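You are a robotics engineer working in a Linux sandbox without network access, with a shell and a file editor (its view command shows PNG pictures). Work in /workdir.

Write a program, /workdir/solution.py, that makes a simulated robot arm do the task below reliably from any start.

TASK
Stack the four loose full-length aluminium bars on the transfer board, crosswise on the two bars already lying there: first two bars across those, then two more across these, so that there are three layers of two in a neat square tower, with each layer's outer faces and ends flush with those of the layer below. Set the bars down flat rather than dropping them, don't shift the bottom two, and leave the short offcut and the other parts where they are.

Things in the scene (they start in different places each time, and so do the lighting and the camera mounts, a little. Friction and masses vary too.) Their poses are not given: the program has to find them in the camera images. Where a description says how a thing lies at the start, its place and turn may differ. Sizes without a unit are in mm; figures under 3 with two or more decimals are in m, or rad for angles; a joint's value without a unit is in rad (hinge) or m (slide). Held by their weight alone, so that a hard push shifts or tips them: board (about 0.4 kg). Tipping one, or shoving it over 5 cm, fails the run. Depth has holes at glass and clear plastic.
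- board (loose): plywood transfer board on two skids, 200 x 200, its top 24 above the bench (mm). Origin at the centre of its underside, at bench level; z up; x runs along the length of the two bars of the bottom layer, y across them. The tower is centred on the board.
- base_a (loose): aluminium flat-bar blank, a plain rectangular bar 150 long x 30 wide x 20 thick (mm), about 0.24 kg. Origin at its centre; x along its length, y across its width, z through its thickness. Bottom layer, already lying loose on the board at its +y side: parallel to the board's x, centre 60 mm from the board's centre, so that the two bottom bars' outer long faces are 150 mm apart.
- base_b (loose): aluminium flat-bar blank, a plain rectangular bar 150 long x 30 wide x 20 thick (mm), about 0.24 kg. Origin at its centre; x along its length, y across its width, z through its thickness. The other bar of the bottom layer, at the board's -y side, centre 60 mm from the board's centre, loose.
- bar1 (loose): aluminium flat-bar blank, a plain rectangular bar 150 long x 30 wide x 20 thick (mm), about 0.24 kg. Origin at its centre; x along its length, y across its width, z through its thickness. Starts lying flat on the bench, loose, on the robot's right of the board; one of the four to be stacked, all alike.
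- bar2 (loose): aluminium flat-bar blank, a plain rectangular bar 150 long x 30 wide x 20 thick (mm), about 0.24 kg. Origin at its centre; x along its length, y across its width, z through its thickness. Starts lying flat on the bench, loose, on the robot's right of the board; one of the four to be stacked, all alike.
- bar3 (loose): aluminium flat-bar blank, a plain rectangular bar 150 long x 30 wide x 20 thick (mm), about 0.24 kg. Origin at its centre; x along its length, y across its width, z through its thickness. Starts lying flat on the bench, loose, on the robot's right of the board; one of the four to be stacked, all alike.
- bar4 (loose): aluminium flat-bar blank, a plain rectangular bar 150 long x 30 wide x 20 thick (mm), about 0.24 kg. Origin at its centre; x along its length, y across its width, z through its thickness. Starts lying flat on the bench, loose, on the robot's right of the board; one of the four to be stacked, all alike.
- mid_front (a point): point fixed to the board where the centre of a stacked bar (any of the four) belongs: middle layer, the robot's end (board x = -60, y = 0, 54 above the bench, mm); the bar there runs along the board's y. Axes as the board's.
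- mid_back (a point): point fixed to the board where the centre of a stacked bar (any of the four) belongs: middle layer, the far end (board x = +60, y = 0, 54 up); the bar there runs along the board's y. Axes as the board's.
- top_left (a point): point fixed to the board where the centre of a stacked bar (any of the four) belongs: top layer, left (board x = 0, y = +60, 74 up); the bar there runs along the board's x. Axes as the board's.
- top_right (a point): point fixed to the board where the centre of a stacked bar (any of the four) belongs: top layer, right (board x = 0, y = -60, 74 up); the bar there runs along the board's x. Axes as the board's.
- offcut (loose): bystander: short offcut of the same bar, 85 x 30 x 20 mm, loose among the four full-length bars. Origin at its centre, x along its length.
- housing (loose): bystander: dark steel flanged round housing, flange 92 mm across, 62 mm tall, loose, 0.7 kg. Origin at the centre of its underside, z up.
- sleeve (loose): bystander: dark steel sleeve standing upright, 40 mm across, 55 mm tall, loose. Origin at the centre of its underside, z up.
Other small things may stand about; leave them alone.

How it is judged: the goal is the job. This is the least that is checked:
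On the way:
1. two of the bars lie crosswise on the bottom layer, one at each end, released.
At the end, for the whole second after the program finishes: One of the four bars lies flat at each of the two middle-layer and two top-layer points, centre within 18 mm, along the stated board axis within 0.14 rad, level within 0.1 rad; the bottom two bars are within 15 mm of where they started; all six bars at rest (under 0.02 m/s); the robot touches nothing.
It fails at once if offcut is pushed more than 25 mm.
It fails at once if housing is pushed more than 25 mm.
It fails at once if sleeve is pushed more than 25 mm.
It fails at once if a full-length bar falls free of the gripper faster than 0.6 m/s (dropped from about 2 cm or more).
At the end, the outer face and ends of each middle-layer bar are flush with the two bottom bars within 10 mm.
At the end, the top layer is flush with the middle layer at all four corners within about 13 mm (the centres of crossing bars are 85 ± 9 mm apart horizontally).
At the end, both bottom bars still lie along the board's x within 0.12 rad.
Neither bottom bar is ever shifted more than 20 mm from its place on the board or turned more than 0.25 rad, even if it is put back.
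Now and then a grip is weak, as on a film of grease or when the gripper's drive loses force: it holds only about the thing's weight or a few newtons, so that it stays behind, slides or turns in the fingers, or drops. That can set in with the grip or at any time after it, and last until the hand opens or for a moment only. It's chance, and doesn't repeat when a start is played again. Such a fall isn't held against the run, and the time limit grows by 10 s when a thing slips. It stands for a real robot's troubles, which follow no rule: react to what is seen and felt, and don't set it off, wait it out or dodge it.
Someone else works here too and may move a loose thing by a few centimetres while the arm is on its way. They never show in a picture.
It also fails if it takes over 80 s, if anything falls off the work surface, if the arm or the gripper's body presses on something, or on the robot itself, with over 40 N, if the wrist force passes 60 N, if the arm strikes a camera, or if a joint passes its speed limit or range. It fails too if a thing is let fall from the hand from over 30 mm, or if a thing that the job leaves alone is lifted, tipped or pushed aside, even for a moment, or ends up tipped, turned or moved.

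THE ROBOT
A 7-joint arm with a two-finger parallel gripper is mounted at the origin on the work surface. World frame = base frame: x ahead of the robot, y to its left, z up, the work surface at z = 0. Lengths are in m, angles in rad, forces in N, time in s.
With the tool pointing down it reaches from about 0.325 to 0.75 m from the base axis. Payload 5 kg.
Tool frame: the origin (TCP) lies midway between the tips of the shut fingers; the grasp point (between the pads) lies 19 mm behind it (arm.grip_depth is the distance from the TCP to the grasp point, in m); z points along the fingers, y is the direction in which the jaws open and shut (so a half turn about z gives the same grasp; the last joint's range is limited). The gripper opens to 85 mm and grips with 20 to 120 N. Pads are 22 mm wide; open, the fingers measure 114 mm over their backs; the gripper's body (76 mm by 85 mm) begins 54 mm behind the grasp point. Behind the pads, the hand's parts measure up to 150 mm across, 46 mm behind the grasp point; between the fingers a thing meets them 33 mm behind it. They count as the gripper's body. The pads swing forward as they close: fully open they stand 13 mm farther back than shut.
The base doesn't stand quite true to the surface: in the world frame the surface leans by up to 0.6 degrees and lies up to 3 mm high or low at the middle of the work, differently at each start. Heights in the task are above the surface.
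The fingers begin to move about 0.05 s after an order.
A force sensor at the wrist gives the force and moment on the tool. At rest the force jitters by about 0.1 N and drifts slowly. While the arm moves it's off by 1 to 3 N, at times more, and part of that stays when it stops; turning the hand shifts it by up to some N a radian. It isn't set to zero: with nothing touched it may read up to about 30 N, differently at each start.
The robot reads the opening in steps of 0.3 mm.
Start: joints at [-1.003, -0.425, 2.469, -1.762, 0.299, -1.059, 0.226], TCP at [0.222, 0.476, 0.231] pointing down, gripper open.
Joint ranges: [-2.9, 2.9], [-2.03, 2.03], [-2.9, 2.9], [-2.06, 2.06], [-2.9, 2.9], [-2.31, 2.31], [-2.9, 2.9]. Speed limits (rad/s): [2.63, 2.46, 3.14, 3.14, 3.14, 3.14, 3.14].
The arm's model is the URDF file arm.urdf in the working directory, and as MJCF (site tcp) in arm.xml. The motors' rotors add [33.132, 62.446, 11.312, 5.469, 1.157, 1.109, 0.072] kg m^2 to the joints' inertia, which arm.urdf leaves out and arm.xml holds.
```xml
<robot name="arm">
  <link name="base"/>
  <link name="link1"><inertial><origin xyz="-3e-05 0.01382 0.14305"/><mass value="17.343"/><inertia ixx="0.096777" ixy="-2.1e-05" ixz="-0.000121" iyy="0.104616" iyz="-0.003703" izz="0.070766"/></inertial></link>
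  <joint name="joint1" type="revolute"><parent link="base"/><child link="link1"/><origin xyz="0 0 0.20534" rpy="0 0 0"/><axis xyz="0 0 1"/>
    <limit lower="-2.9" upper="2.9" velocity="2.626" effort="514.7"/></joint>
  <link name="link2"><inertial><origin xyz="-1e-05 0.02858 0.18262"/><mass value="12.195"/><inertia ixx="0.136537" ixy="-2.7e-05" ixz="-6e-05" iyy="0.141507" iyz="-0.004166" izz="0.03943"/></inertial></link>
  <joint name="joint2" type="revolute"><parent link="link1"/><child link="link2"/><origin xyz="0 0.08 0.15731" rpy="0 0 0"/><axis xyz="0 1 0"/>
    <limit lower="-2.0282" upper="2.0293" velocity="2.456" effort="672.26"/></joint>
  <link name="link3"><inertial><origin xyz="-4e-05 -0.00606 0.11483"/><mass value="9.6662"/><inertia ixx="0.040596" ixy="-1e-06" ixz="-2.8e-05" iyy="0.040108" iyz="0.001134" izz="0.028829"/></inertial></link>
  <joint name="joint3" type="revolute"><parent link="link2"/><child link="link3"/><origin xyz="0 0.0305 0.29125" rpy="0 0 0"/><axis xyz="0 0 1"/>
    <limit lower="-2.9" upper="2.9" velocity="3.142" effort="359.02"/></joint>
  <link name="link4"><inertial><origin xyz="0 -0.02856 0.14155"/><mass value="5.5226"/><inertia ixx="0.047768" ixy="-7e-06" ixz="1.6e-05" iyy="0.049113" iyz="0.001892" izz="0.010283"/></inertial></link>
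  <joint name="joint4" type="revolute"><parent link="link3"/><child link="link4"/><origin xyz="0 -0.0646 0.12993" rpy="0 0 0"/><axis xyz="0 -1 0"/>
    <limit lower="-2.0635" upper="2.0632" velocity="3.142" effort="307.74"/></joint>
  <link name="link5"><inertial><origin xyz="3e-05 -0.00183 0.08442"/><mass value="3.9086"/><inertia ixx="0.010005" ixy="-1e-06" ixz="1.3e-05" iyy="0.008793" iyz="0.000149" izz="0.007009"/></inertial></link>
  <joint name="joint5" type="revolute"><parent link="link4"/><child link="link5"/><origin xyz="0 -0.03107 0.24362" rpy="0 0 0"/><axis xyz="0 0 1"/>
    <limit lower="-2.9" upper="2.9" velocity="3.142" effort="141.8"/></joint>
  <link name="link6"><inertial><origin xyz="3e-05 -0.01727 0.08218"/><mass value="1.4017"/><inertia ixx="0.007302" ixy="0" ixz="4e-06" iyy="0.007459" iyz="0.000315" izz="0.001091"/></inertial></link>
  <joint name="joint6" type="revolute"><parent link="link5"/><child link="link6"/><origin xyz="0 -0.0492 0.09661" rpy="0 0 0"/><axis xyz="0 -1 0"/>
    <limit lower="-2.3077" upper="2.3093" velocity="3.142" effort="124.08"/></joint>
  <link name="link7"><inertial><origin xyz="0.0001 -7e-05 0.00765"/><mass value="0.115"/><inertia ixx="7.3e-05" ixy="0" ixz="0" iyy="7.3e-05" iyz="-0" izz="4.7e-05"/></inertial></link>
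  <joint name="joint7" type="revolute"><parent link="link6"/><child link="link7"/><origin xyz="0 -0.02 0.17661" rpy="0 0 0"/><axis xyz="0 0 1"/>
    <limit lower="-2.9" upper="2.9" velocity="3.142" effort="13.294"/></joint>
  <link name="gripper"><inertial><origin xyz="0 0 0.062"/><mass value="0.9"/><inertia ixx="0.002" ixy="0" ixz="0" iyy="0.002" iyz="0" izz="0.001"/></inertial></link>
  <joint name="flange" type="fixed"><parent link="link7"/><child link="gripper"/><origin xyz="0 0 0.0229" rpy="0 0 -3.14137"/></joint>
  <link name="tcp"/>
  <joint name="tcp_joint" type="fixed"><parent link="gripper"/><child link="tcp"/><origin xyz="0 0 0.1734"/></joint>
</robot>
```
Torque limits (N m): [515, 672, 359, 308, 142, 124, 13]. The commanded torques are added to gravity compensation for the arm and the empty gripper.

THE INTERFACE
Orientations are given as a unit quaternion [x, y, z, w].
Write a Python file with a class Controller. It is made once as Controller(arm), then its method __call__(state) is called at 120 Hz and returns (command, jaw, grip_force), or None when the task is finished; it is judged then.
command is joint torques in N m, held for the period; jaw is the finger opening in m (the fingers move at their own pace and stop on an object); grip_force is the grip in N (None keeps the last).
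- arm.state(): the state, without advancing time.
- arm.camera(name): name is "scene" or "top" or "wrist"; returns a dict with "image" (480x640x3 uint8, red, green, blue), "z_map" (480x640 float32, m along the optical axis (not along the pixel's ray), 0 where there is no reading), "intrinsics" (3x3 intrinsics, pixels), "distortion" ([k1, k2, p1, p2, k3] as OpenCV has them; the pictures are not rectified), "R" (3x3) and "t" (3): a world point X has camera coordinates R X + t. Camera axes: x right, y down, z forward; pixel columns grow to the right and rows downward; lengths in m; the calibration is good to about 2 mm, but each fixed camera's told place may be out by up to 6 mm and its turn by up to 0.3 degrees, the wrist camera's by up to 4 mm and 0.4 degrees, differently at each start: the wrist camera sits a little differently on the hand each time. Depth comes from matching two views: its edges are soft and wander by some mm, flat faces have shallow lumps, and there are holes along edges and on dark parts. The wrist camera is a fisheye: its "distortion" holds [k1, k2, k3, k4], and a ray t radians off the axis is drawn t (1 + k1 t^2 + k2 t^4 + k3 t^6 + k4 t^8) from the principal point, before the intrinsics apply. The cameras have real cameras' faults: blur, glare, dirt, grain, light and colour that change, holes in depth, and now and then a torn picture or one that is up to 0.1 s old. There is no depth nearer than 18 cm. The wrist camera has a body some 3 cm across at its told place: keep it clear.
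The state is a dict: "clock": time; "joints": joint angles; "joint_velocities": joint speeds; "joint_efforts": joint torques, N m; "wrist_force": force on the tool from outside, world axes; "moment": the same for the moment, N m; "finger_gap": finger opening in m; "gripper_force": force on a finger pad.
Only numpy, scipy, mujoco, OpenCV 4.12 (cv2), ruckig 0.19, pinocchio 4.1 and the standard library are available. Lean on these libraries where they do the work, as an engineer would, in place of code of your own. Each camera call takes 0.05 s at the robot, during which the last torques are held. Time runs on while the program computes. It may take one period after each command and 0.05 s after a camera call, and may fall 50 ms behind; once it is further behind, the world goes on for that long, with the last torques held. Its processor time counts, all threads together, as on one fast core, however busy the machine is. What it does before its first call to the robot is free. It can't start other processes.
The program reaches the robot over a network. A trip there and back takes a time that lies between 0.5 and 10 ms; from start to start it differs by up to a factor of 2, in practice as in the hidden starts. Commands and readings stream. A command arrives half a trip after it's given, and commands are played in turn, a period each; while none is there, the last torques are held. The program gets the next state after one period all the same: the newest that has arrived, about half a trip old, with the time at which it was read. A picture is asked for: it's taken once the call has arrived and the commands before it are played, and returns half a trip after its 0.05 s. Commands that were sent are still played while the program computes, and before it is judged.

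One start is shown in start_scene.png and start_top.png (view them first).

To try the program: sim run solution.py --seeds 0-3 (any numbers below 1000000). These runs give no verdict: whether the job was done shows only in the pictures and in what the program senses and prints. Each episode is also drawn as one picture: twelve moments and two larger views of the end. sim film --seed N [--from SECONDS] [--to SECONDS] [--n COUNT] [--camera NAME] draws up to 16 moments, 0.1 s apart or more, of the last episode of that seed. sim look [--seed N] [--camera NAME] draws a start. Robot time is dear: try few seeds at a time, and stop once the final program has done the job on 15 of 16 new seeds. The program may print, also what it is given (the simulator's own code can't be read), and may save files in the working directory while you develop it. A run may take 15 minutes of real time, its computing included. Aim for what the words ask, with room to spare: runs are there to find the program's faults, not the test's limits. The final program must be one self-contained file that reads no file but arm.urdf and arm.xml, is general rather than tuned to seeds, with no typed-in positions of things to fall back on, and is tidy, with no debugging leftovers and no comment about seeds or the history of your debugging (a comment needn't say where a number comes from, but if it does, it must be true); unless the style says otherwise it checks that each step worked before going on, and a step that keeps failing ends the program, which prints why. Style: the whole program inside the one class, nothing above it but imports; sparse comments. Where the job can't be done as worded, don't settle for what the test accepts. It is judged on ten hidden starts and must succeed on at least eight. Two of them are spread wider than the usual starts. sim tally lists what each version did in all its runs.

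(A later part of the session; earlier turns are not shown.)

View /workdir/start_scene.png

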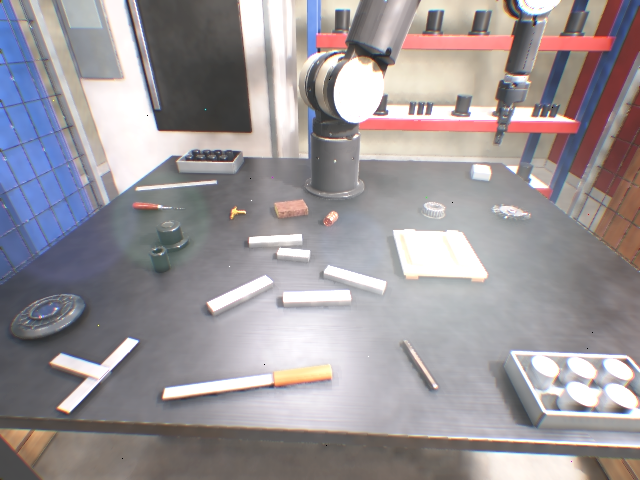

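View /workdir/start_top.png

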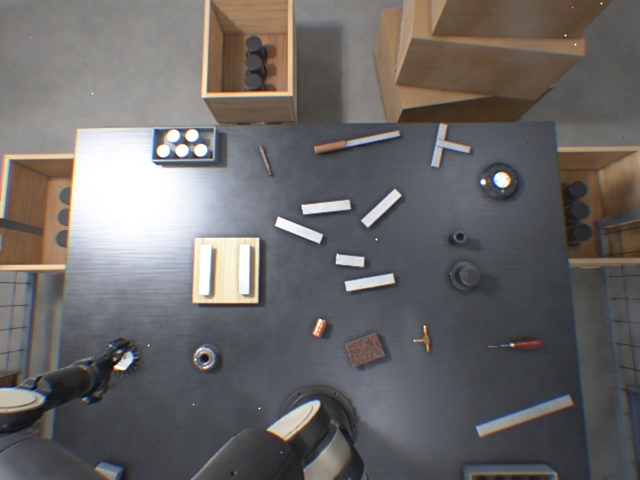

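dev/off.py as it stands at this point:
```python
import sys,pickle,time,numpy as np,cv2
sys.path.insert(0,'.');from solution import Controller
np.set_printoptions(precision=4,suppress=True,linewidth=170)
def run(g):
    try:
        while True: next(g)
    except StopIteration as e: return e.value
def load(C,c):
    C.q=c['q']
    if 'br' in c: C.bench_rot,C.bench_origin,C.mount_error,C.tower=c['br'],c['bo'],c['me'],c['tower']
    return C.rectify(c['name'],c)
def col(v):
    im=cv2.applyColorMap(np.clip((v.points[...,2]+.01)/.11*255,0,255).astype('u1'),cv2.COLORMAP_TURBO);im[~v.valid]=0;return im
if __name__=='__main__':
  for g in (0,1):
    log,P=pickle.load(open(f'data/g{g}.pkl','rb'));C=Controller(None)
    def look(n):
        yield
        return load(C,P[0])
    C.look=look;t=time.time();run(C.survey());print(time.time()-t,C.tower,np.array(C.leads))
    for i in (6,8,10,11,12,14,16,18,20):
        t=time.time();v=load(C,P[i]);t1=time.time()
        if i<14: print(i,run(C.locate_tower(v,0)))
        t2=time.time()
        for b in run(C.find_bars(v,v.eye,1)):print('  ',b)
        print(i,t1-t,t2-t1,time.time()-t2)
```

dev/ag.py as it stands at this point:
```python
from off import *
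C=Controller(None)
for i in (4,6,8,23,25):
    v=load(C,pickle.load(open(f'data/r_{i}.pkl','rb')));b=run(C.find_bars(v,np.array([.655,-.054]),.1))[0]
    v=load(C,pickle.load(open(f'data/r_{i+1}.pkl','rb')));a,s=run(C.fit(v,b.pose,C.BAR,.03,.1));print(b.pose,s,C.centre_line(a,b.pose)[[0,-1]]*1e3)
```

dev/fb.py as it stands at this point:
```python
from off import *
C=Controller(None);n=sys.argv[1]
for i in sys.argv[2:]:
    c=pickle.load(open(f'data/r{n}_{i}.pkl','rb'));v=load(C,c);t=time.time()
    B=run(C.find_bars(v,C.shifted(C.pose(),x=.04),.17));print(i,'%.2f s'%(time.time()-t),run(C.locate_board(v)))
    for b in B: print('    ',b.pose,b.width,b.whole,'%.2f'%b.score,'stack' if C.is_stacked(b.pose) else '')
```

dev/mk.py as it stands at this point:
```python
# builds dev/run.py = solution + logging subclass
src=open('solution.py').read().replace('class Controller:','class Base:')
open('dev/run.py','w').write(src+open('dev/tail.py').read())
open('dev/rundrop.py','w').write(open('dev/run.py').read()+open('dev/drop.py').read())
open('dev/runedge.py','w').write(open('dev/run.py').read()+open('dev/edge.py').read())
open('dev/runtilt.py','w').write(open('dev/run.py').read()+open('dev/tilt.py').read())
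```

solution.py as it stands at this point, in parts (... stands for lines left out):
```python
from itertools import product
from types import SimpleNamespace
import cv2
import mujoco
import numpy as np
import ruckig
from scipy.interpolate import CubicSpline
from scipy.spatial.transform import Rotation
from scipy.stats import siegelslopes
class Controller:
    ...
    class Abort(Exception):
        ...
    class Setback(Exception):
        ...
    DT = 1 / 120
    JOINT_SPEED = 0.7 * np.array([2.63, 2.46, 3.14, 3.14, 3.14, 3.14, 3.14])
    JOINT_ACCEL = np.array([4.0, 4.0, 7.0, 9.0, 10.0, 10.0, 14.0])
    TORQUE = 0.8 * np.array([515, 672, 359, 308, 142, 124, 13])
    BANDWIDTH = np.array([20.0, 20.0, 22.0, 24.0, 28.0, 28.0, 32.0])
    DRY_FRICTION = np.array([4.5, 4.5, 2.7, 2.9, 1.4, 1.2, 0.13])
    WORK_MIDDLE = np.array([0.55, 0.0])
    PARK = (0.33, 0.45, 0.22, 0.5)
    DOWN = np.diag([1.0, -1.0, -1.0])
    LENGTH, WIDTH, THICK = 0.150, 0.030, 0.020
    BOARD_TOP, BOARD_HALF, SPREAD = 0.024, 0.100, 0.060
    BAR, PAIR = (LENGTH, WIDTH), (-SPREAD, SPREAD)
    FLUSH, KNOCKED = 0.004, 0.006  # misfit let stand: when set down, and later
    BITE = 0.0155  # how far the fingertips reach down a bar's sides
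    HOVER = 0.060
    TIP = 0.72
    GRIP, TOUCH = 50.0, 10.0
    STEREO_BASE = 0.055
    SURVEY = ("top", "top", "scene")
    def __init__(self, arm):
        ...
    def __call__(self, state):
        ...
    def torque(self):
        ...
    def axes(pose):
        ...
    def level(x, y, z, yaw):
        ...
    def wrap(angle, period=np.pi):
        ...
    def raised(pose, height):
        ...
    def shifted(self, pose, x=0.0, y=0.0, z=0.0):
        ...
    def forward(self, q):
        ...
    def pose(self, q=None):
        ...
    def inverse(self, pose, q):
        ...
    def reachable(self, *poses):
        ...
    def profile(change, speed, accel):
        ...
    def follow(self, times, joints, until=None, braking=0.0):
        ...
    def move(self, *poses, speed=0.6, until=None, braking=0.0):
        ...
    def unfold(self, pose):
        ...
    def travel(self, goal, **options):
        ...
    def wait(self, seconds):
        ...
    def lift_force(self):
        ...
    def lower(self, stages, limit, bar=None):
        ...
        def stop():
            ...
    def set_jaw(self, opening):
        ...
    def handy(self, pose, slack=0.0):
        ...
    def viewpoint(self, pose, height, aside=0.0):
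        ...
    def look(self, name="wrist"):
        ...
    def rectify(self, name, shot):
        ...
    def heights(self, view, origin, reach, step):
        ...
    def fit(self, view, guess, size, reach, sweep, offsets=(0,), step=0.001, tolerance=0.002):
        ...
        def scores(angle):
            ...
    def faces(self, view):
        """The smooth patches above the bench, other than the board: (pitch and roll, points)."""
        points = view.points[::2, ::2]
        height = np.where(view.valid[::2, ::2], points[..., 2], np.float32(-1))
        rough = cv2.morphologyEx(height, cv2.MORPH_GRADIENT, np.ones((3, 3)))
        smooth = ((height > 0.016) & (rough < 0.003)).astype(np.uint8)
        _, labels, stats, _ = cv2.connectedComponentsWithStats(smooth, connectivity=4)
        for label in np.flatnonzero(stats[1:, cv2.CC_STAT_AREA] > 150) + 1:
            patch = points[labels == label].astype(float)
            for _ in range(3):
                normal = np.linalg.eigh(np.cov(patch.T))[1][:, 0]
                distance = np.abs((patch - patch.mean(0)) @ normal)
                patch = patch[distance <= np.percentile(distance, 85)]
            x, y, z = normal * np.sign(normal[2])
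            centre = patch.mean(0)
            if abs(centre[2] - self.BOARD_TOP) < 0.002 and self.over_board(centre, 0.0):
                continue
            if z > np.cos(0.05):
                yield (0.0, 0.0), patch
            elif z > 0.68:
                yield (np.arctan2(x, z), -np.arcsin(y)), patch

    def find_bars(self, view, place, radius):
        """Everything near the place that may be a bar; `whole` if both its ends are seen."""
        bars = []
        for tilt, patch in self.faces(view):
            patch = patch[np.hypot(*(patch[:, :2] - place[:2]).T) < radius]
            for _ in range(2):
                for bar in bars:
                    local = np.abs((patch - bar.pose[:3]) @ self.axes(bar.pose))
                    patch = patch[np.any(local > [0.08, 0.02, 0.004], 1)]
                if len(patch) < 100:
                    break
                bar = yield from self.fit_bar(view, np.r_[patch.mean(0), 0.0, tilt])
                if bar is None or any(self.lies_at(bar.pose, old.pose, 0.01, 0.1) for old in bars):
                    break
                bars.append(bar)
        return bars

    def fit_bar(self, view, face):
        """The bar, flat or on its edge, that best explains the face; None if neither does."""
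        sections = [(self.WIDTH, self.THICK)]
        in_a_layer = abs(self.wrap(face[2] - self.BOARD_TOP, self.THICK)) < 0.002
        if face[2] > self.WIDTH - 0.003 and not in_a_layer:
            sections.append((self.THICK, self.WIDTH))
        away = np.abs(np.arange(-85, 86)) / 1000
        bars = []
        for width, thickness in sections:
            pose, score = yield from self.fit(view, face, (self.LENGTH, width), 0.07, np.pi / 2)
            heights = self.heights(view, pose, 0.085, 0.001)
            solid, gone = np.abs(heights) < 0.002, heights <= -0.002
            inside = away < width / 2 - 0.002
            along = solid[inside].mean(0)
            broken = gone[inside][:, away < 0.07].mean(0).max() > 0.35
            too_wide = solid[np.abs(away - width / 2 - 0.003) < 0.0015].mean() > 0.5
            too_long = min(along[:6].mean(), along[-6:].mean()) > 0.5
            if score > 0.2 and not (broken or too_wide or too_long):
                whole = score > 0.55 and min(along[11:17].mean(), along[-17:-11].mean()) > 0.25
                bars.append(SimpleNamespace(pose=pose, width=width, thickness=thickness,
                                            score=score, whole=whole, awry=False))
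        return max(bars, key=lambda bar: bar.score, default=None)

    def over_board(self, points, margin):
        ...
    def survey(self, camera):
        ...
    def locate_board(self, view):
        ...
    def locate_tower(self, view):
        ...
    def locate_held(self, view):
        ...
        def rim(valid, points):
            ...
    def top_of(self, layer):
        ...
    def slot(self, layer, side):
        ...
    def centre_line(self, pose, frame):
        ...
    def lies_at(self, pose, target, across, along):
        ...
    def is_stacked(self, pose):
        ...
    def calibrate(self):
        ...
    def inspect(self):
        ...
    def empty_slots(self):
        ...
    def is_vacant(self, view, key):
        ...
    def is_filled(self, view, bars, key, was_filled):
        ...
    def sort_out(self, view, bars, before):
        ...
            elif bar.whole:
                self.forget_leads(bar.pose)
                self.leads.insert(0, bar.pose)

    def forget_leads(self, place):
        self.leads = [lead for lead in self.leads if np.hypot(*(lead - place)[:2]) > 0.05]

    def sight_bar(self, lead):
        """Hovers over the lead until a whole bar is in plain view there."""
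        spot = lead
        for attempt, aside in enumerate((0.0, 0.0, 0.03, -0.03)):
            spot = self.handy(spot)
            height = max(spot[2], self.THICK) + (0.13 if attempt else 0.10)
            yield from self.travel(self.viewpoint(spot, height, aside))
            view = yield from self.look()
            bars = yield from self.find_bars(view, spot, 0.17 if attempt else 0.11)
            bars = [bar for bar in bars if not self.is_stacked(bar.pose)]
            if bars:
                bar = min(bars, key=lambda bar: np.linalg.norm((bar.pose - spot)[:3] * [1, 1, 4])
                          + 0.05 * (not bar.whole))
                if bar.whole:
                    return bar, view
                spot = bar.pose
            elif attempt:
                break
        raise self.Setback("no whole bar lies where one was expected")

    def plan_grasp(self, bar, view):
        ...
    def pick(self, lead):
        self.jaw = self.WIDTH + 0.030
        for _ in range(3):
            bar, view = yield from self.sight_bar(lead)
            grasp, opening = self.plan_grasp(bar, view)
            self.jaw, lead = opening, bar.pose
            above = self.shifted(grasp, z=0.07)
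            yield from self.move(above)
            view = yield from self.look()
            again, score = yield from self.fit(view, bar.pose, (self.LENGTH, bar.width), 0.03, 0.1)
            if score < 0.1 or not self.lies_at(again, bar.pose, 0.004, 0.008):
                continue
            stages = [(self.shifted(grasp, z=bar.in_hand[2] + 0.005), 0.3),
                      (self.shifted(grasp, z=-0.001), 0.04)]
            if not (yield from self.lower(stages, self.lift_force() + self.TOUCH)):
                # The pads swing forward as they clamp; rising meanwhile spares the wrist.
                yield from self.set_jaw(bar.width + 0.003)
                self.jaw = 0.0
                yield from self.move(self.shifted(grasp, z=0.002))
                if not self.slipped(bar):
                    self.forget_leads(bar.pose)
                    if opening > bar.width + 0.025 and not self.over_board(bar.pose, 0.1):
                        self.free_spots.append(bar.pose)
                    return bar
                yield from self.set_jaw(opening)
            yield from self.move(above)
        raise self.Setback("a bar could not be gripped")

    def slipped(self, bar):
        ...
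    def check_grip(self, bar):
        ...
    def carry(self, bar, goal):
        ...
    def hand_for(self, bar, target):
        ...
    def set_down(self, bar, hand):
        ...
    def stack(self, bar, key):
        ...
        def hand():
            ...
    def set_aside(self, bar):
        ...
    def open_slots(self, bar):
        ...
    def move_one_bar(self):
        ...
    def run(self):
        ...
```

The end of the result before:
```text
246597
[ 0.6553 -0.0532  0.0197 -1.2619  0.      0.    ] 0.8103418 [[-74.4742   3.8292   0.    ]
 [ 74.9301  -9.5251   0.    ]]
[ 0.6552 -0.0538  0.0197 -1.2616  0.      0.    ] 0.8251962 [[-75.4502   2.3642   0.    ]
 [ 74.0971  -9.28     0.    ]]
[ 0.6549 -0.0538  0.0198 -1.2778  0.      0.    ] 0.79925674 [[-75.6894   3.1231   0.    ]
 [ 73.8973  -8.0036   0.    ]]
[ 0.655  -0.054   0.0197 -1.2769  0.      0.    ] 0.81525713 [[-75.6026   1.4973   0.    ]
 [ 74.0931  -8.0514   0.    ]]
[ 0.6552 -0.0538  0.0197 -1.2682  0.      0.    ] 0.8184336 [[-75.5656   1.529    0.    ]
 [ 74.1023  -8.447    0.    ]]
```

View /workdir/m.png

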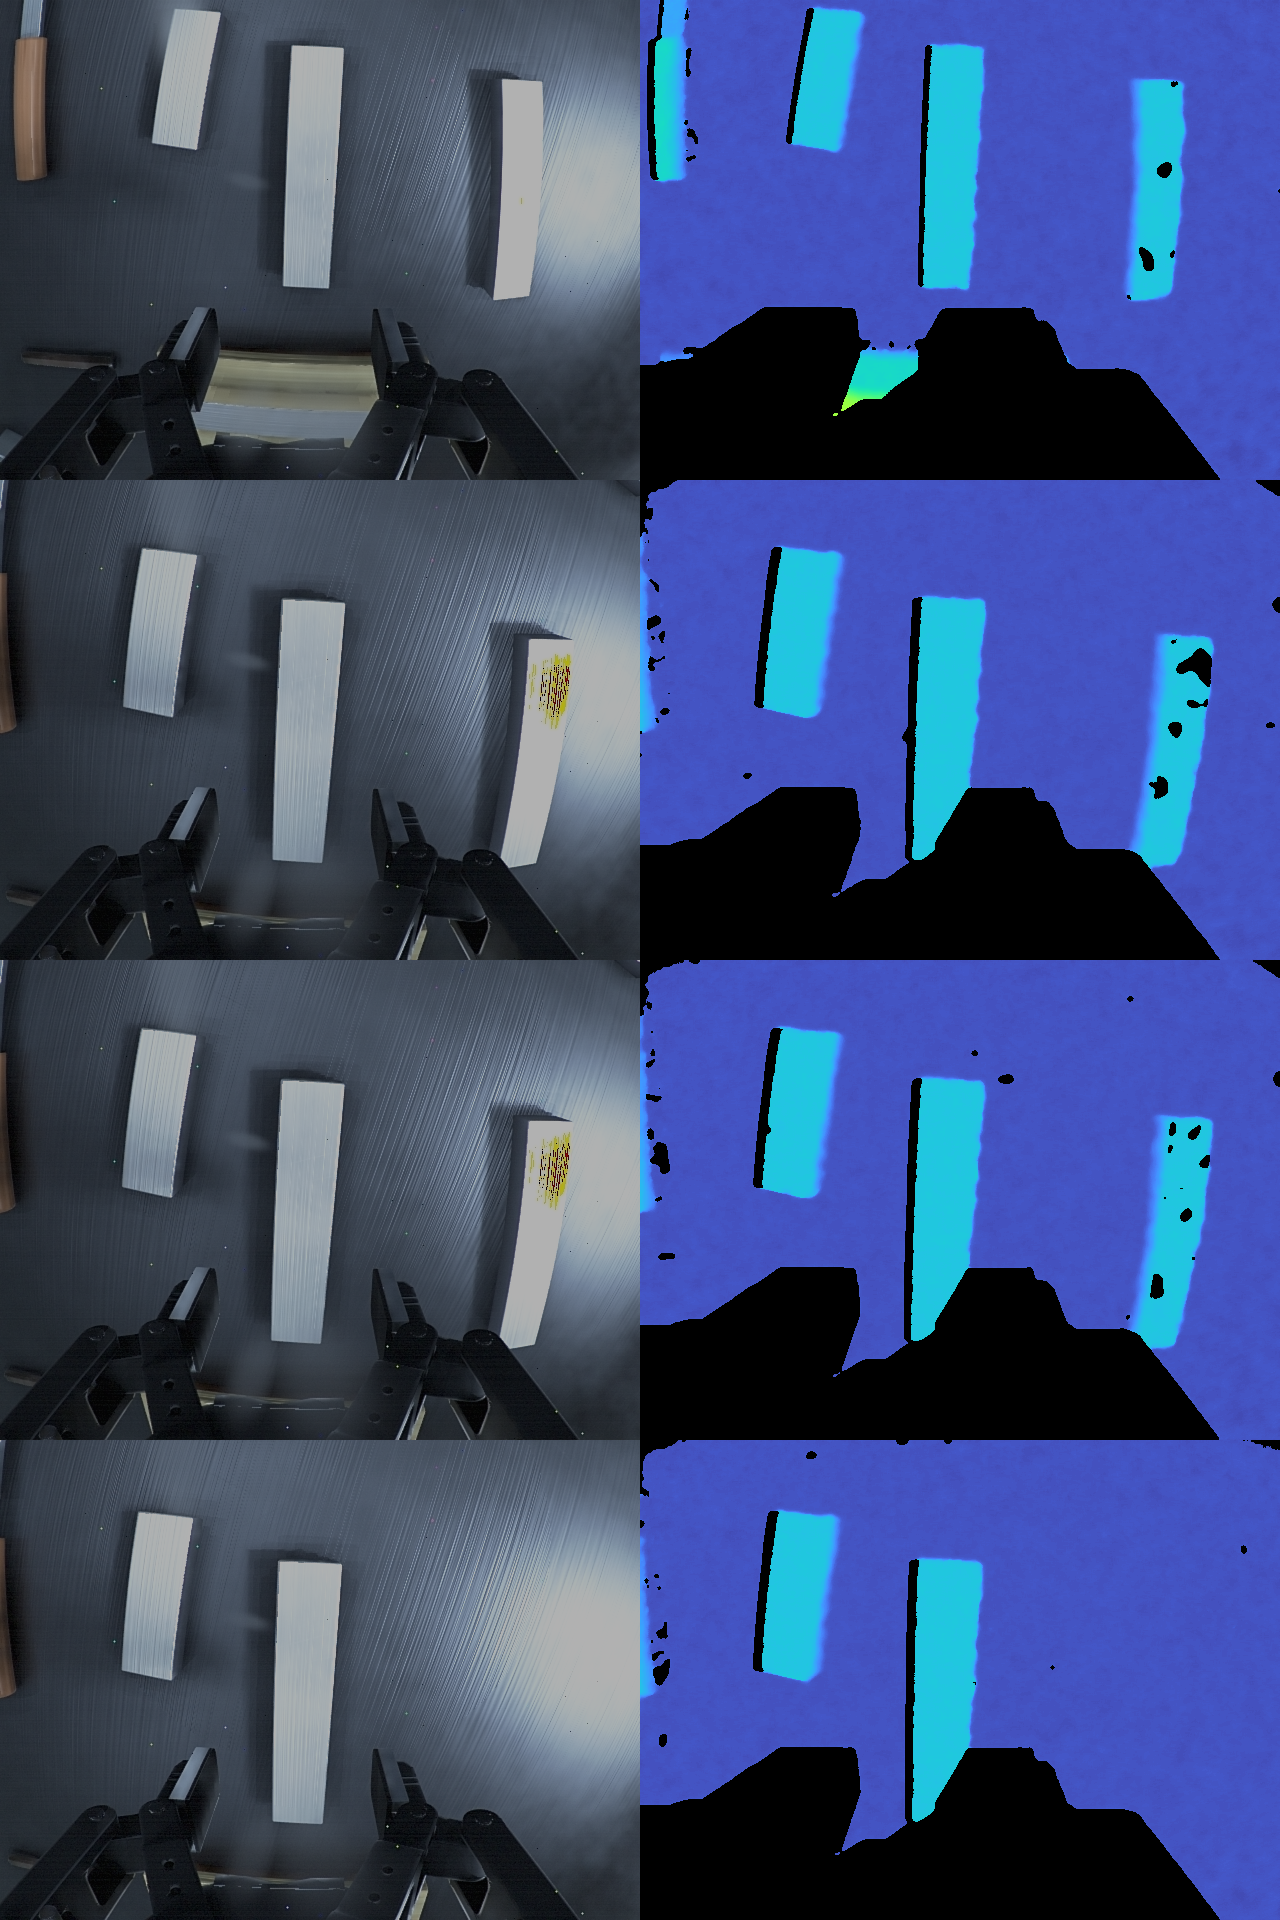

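```bash
cd /workdir; cat > dev/ag.py <<E
from off import *
C=Controller(None)
v=load(C,pickle.load(open(f'data/r246597_4.pkl','rb')))
for tilt,p in C.faces(v):
    print(tilt,p.mean(0),len(p))
    if abs(p.mean(0)[0]-.655)<.02:
        for y,sw in ((0,np.pi/2),(-1.34,.1)):
            print(run(C.fit(v,np.r_[p.mean(0),y,0,0],C.BAR,.07,sw)))
        H=C.heights(v,np.r_[p.mean(0),0,0,0],.15,.001)
        im=np.zeros(H.shape+(3,),'u1');im[abs(H)<.002]=255;im[H<=-.002]=(200,0,0);im[H>=.002]=(0,0,200)
        cv2.imwrite('m.png',cv2.resize(im,None,fx=2,fy=2,interpolation=0))
E
python dev/ag.py
```

View /workdir/m.png

```text
(0.0, 0.0) [ 0.7397 -0.0901  0.0197] 851
(np.float64(-0.25421090319733863), np.float64(0.055464484438967)) [ 0.8542 -0.0522  0.0226] 327
(0.0, 0.0) [ 0.652  -0.0575  0.0199] 1629
(array([ 0.6527, -0.0538,  0.0199, -1.3403,  0.    ,  0.    ]), np.float32(0.8845925))
(array([ 0.6527, -0.0539,  0.0199, -1.3396,  0.    ,  0.    ]), np.float32(0.8884444))
(0.0, 0.0) [ 0.5209 -0.088   0.0199] 1005
```

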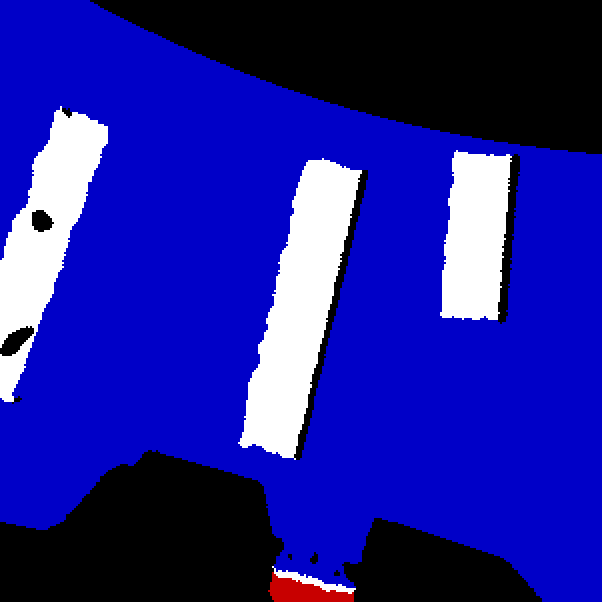

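```bash
cd /workdir; python - <<'E'
s=open('solution.py').read()
def rep(a,b,new):
    global s
    i=s.index(a);j=s.index(b,i);s=s[:i]+new+s[j:]
def sub(a,b):
    global s
    assert a in s,a
    s=s.replace(a,b)
rep("    def find_bars(","    def fit_bar(",'''    def find_bars(self, view, place, radius):
        """Everything near the place that may be a bar; `whole` if both its ends are seen."""
        def covers(bar, points):
            local = (points - bar.pose[:3]) @ self.axes(bar.pose)
            return np.all(np.abs(local) < [0.08, 0.02, 0.004], 1)

        bars = []
        for tilt, patch in self.faces(view):
            patch = patch[np.hypot(*(patch[:, :2] - place[:2]).T) < radius]
            for _ in range(2):
                for bar in bars:
                    patch = patch[~covers(bar, patch)]
                if len(patch) < 100:
                    break
                bar = yield from self.fit_bar(view, np.r_[patch.mean(0), 0.0, tilt])
                if (bar is None or covers(bar, patch).mean() < 0.25
                        or any(self.lies_at(bar.pose, old.pose, 0.01, 0.1) for old in bars)):
                    break
                bars.append(bar)
        return bars

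''')
sub('''(self.LENGTH, width), 0.07, np.pi / 2)
''','''(self.LENGTH, width), 0.07, np.pi / 2)
            if np.linalg.norm((pose - face)[:3]) > 0.06:
                pose, score = yield from self.fit(view, pose, (self.LENGTH, width), 0.03, 0.4)
''')
sub("def sight_bar(self, lead):","def sight_bar(self, lead, first_aside):")
sub("enumerate((0.0, 0.0, 0.03, -0.03))","enumerate((first_aside, 0.0, 0.03, -0.03))")
sub("        for _ in range(3):\n            bar, view = yield from self.sight_bar(lead)","        for aside in (0.0, 0.025, -0.025):\n            bar, view = yield from self.sight_bar(lead, aside)")
open('solution.py','w').write(s)
E
python dev/fb.py 246597 4 6 8 11 15 22 23; cp keep/r233158_{8,21,24,29,38}.pkl data/; python dev/fb.py 233158 8 21 24 29 38 | grep -v stack; python dev/mk.py; sim run dev/run.py --seeds 107 | grep -v ' tower d'
```

```text
4 0.17 s (array([0.6329, 0.179 , 0.024 , 0.2522, 0.    , 0.    ]), np.float32(0.027389819))
     [ 0.6527 -0.0538  0.0199 -1.3403  0.      0.    ] 0.03 True 0.88 
     [ 0.5181 -0.0809  0.0199 -1.2224  0.      0.    ] 0.03 True 0.75 
6 0.16 s (array([0.6173, 0.1755, 0.024 , 0.2313, 0.    , 0.    ]), np.float32(0.027))
     [ 0.6524 -0.054   0.0199 -1.3436  0.      0.    ] 0.03 True 0.88 
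     [ 0.5183 -0.0803  0.0198 -1.223   0.      0.    ] 0.03 True 0.79 
8 0.17 s (array([0.6204, 0.1761, 0.024 , 0.2508, 0.    , 0.    ]), np.float32(0.026368726))
     [ 0.6529 -0.0544  0.0199 -1.3432  0.      0.    ] 0.03 True 0.87 
     [ 0.5184 -0.0808  0.0198 -1.222   0.      0.    ] 0.03 True 0.67 
11 0.10 s (array([0.6054, 0.1738, 0.024 , 0.236 , 0.    , 0.    ]), np.float32(0.07315))
     [ 0.6504 -0.0544  0.0198 -1.3381  0.      0.    ] 0.03 True 0.89 
     [ 0.5189 -0.0805  0.0198 -1.2127  0.      0.    ] 0.03 True 0.87 
15 0.10 s (array([ 0.6066,  0.1746,  0.024 , -0.276 ,  0.    ,  0.    ]), np.float32(0.0))
     [ 0.5073 -0.3424  0.0199 -1.62    0.      0.    ] 0.03 False 0.69 
     [ 0.4038 -0.2784  0.0198  1.6609  0.      0.    ] 0.03 True 0.87 
22 0.21 s (array([0.6072, 0.1749, 0.024 , 0.2498, 0.    , 0.    ]), np.float32(0.3179923))
     [0.5938 0.2317 0.0836 0.2397 0.     0.    ] 0.03 True 0.91 
     [ 0.6642  0.1897  0.0636 -1.3415  0.      0.    ] 0.03 False 0.62 
     [0.6179 0.1158 0.0438 0.2446 0.     0.    ] 0.03 False 0.52 stack
     [ 0.5492  0.162   0.0635 -1.3353  0.      0.    ] 0.03 False 0.59 
23 0.11 s (array([0.6345, 0.1797, 0.024 , 0.2412, 0.    , 0.    ]), np.float32(0.02705))
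     [ 0.6528 -0.0544  0.0199 -1.3414  0.      0.    ] 0.03 True 0.87 
8 0.17 s (array([0.4226, 0.2483, 0.024 , 0.2869, 0.    , 0.    ]), np.float32(0.18090001))
     [ 0.5232  0.0897  0.02   -1.2572  0.      0.    ] 0.03 True 0.88 
21 0.32 s (array([0.4228, 0.2486, 0.024 , 0.2843, 0.    , 0.    ]), np.float32(0.3326173))
     [0.422  0.1017 0.0199 0.1474 0.     0.    ] 0.03 True 0.74 
     [ 0.479   0.264   0.0637 -1.2909  0.      0.    ] 0.03 False 0.65 
     [ 0.3636  0.2307  0.0638 -1.2883  0.      0.    ] 0.03 False 0.69 
24 0.30 s (array([0.4222, 0.2471, 0.024 , 0.2799, 0.    , 0.    ]), np.float32(0.371075))
     [ 0.5238  0.0913  0.0199 -1.2823  0.      0.    ] 0.03 True 0.76 
     [ 0.4806  0.2635  0.0637 -1.3067  0.      0.    ] 0.03 False 0.78 
     [0.4208 0.1019 0.0198 0.1475 0.     0.    ] 0.03 False 0.84 
     [ 0.3647  0.23    0.0637 -1.3074  0.      0.    ] 0.03 True 0.87 
29 0.10 s (array([0.42  , 0.2483, 0.024 , 0.2989, 0.    , 0.    ]), np.float32(0.014175025))
     [ 0.5245  0.0929  0.0199 -1.2746  0.      0.    ] 0.03 False 0.79 
38 0.10 s (array([0.4202, 0.2485, 0.024 , 0.2984, 0.    , 0.    ]), np.float32(0.011127393))
     [ 0.5249  0.0929  0.02   -1.2808  0.      0.    ] 0.03 False 0.81 
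seed 107: ran (42.3 s)
  peaks (forces smoothed over 0.04 s; joint_speed as a share of its limit): {'wrist_N': 15.43, 'joint_speed': 0.7}
  printed:
    0.26 survey [0.61  0.177 0.044 0.234 0.    0.   ] [(0.658, -0.051, 1.853), (0.52, -0.075, 1.92), (0.412, -0.276, 1.685), (0.517, -0.339, 1.571)]
    4.33 calib [ 0.939 -0.294  0.   ] [0.    0.    0.002] [-0.003 -0.003  1.   ] [-0.5    0.17  20.    -8.363]
    5.58  #4 lead [ 0.658 -0.051] ['[-5.295 -2.779] 0.88']
    9.61    held [ 0.234 14.183 -0.   ]
    11.19    touch True -0.1
    12.83    inspect 3 ['(1, -1) al -0.1 ac 2.7']
    14.03  #8 lead [ 0.52  -0.075] ['[-1.252 -5.42 ] 0.88']
    18.05    held [-0.3   13.219 -0.   ]
    19.65    touch True -0.2
    21.33    inspect 4 ['(1, 1) al 0.5 ac 0.6', '(1, -1) al -0.5 ac 2.6']
    22.95  #12 lead [ 0.412 -0.276] ['[ 95.353 -65.446] part 0.70', '[-8.38  -2.447] 0.87']
    27.86    held [-0.654 14.45  -0.   ]
    29.46    touch True -0.2
    31.17    inspect 5 ['(2, -1) al -0.8 ac 1.8']
    32.98  #16 lead [ 0.517 -0.339] ['[-7.93  -2.664] 0.89']
    37.62    held [ 0.067 13.905 -0.   ]
    39.23    touch True -0.3
    41.00    inspect 6 ['(2, -1) al -1.1 ac 2.4', '(2, 1) al -1.4 ac 1.2']
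    The tower is complete.
    data/r247633.pkl
seed 107 drawn, picture: /workdir/pics/film_37_107.png
1 run
```

```bash
cd /workdir; rm -f data/r*; sim run solution.py --seeds 200-207 | grep -v -e 'printed:'
```

```text
seed 200: ran (47.56 s)
  peaks (forces smoothed over 0.04 s; joint_speed as a share of its limit): {'wrist_N': 15.97, 'joint_speed': 0.7}
    The tower is complete.
seed 201: ran (44.83 s)
  peaks (forces smoothed over 0.04 s; joint_speed as a share of its limit): {'wrist_N': 17.37, 'joint_speed': 0.7}
    The tower is complete.
seed 202: ran (46.29 s)
  peaks (forces smoothed over 0.04 s; joint_speed as a share of its limit): {'wrist_N': 12.99, 'joint_speed': 0.7}
    The tower is complete.
seed 203: ran (40.48 s)
  peaks (forces smoothed over 0.04 s; joint_speed as a share of its limit): {'wrist_N': 14.4, 'joint_speed': 0.7}; upsets: ['bar1 was moved 23 mm at 4.9 s']
    The tower is complete.
seed 204: ran (44.63 s)
  peaks (forces smoothed over 0.04 s; joint_speed as a share of its limit): {'wrist_N': 18.35, 'joint_speed': 0.7}
    The tower is complete.
seed 205: ran (50.06 s)
  peaks (forces smoothed over 0.04 s; joint_speed as a share of its limit): {'wrist_N': 16.24, 'joint_speed': 0.7}; upsets: ['bar1 was moved 21 mm at 40.0 s']
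    The tower is complete.
seed 206: ran (43.17 s)
  peaks (forces smoothed over 0.04 s; joint_speed as a share of its limit): {'wrist_N': 12.59, 'joint_speed': 0.7}; upsets: ['bar1 was moved 22 mm at 23.9 s']
    The tower is complete.
seed 207: ran (42.09 s)
  peaks (forces smoothed over 0.04 s; joint_speed as a share of its limit): {'wrist_N': 14.82, 'joint_speed': 0.7}; upsets: ['bar1 was moved 16 mm at 4.7 s']
    The tower is complete.
seed 200 drawn, picture: /workdir/pics/film_45_200.png
seed 201 drawn, picture: /workdir/pics/film_45_201.png
seed 202 drawn, picture: /workdir/pics/film_45_202.png
seed 203 drawn, picture: /workdir/pics/film_45_203.png
seed 204 drawn, picture: /workdir/pics/film_45_204.png
seed 205 drawn, picture: /workdir/pics/film_45_205.png
seed 206 drawn, picture: /workdir/pics/film_45_206.png
seed 207 drawn, picture: /workdir/pics/film_45_207.png
8 run
```

```bash
cd /workdir; sim run solution.py --seeds 208-215 | grep -v -e 'printed:'; python - <<'E'
import cv2,glob,numpy as np,os
T=[]
for s in range(200,216):
    f=max(glob.glob(f'pics/film_*_{s}.png'),key=os.path.getmtime);im=cv2.imread(f)[675:]
    t=np.hstack([im[40:290,150:430],cv2.resize(im[130:380,740:1100],(320,250))]);cv2.putText(t,str(s),(4,18),0,.6,(0,255,255),2);T.append(t)
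T+= [T[0]*0]*2
cv2.imwrite('m.png',np.vstack([np.hstack(T[i:i+3]) for i in range(0,18,3)]))
E
sim tally; python -m pyflakes solution.py 2>&1 | head; awk 'length>102' solution.py
```

View /workdir/m.png

```text
seed 208: ran (43.74 s)
  peaks (forces smoothed over 0.04 s; joint_speed as a share of its limit): {'wrist_N': 19.3, 'joint_speed': 0.7}
    The tower is complete.
seed 209: ran (44.18 s)
  peaks (forces smoothed over 0.04 s; joint_speed as a share of its limit): {'wrist_N': 16.26, 'joint_speed': 0.7}
    The tower is complete.
seed 210: ran (43.97 s)
  peaks (forces smoothed over 0.04 s; joint_speed as a share of its limit): {'wrist_N': 18.62, 'joint_speed': 0.7}; upsets: ['bar1 was moved 23 mm at 7.5 s']
    The tower is complete.
seed 211: ran (42.12 s)
  peaks (forces smoothed over 0.04 s; joint_speed as a share of its limit): {'wrist_N': 17.08, 'joint_speed': 0.7}; upsets: ['bar1 was moved 22 mm at 5.1 s']
    The tower is complete.
seed 212: ran (42.63 s)
  peaks (forces smoothed over 0.04 s; joint_speed as a share of its limit): {'wrist_N': 15.76, 'joint_speed': 0.7}
    The tower is complete.
seed 213: ran (45.98 s)
  peaks (forces smoothed over 0.04 s; joint_speed as a share of its limit): {'wrist_N': 14.42, 'joint_speed': 0.7}
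    The tower is complete.
seed 214: ran (45.71 s)
  peaks (forces smoothed over 0.04 s; joint_speed as a share of its limit): {'wrist_N': 19.15, 'joint_speed': 0.7}; upsets: ['bar1 was moved 24 mm at 6.2 s']
    The tower is complete.
seed 215: ran (42.26 s)
  peaks (forces smoothed over 0.04 s; joint_speed as a share of its limit): {'wrist_N': 13.93, 'joint_speed': 0.7}; upsets: ['bar1 was moved 25 mm at 4.7 s']
    The tower is complete.
seed 208 drawn, picture: /workdir/pics/film_53_208.png
seed 209 drawn, picture: /workdir/pics/film_53_209.png
seed 210 drawn, picture: /workdir/pics/film_53_210.png
seed 211 drawn, picture: /workdir/pics/film_53_211.png
seed 212 drawn, picture: /workdir/pics/film_53_212.png
seed 213 drawn, picture: /workdir/pics/film_53_213.png
seed 214 drawn, picture: /workdir/pics/film_53_214.png
seed 215 drawn, picture: /workdir/pics/film_53_215.png
8 run
versions 1-5: 6 runs
version 6, dev/run.py: 4 runs, on seeds 2-5; peak wrist force 40 N, highest fall 6 mm, largest shift of a thing to be left alone 0 mm
version 7, dev/rundrop.py: 3 runs, on seeds 6-8; peak wrist force 18 N, highest fall 70 mm, largest shift of a thing to be left alone 213 mm
version 8, dev/run.py: 6 runs, on seeds 10-15; peak wrist force 18 N, highest fall 0 mm, largest shift of a thing to be left alone 0 mm
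version 9, dev/runedge.py: 1 runs, on seeds 1; peak wrist force 4 N, highest fall 0 mm, largest shift of a thing to be left alone 0 mm
version 10, dev/runedge.py: 1 runs, on seeds 10; peak wrist force 17 N, highest fall 12 mm, largest shift of a thing to be left alone 0 mm
version 11, dev/runedge.py: 1 runs, on seeds 10; peak wrist force 17 N, highest fall 78 mm, largest shift of a thing to be left alone 0 mm
version 12, dev/rundrop.py: 4 runs, on seeds 20-23; peak wrist force 16 N, highest fall 50 mm, largest shift of a thing to be left alone 8 mm
version 13, dev/runtilt.py: 1 runs, on seeds 14; peak wrist force 34 N, highest fall 0 mm, largest shift of a thing to be left alone 0 mm
version 14, solution.py: 8 runs, on seeds 100-107; peak wrist force 20 N, highest fall 0 mm, largest shift of a thing to be left alone 0 mm
version 15, dev/run.py: 1 runs, on seeds 107; peak wrist force 17 N, highest fall 0 mm, largest shift of a thing to be left alone 0 mm
version 16, dev/run.py: 1 runs, on seeds 107; peak wrist force 15 N, highest fall 0 mm, largest shift of a thing to be left alone 0 mm
version 17, solution.py as it stands: 16 runs, on seeds 200-215; peak wrist force 19 N, highest fall 0 mm, largest shift of a thing to be left alone 0 mm
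```

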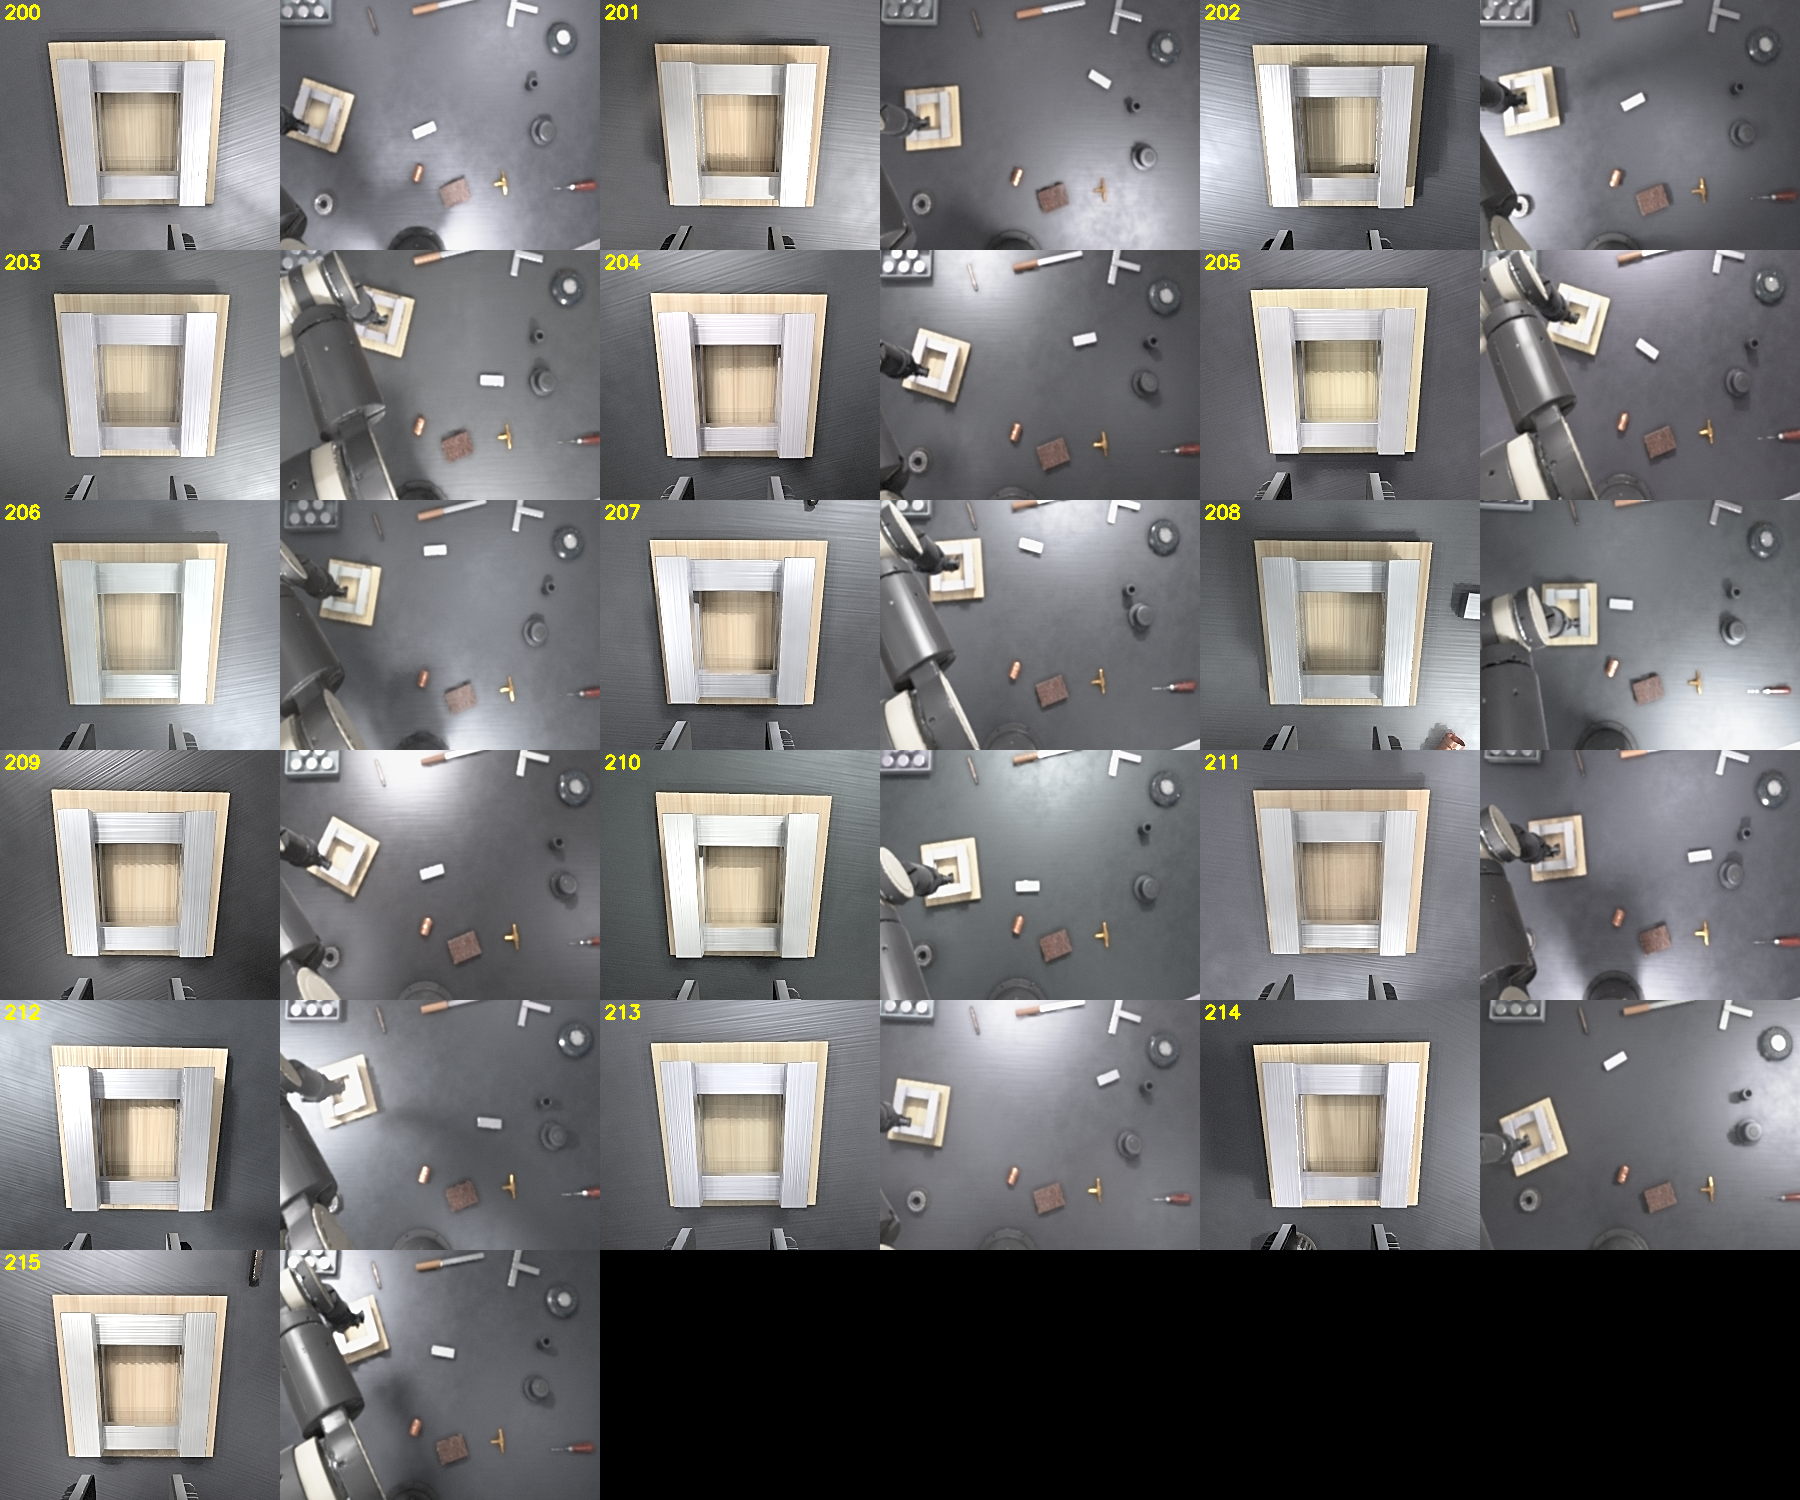

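```bash
cd /workdir; a=$(sim film --seed 10 --from 49.6 --to 51 --n 12 --camera wrist | awk '{print $2}'); b=$(sim film --seed 10 --from 79 --to 83.4 --n 12 --camera wrist | awk '{print $2}'); python -c "
import cv2,numpy as np
cv2.imwrite('m.png',np.vstack([cv2.imread('$a'),cv2.imread('$b')]))"
```

View /workdir/m.png

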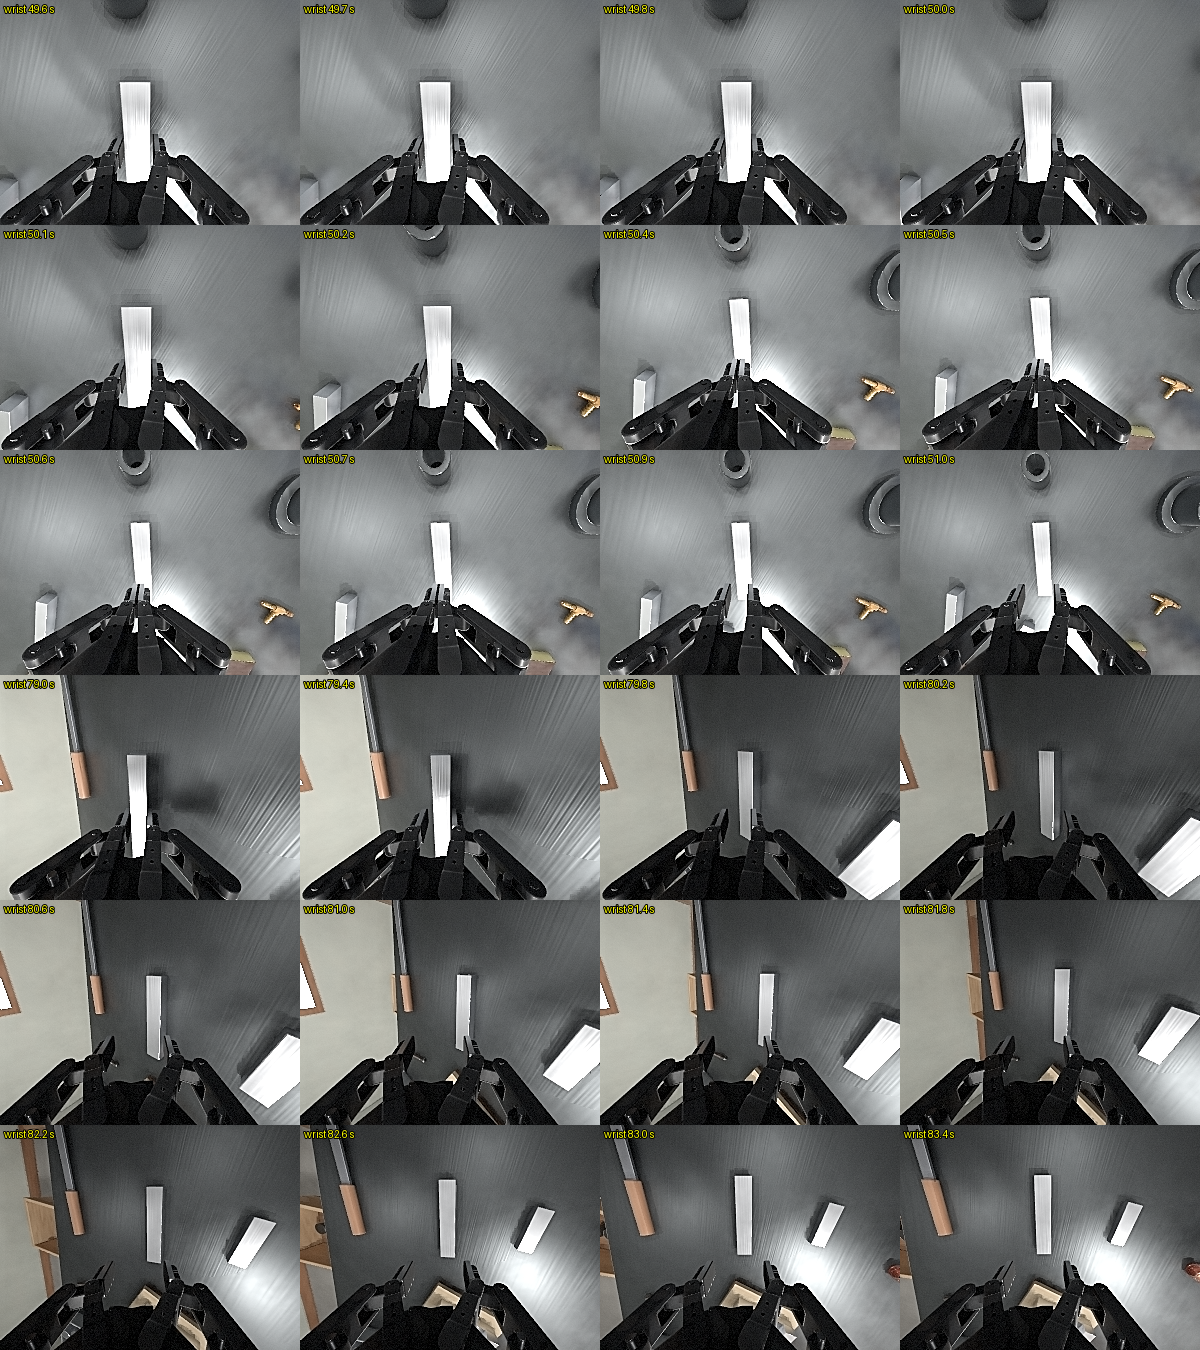

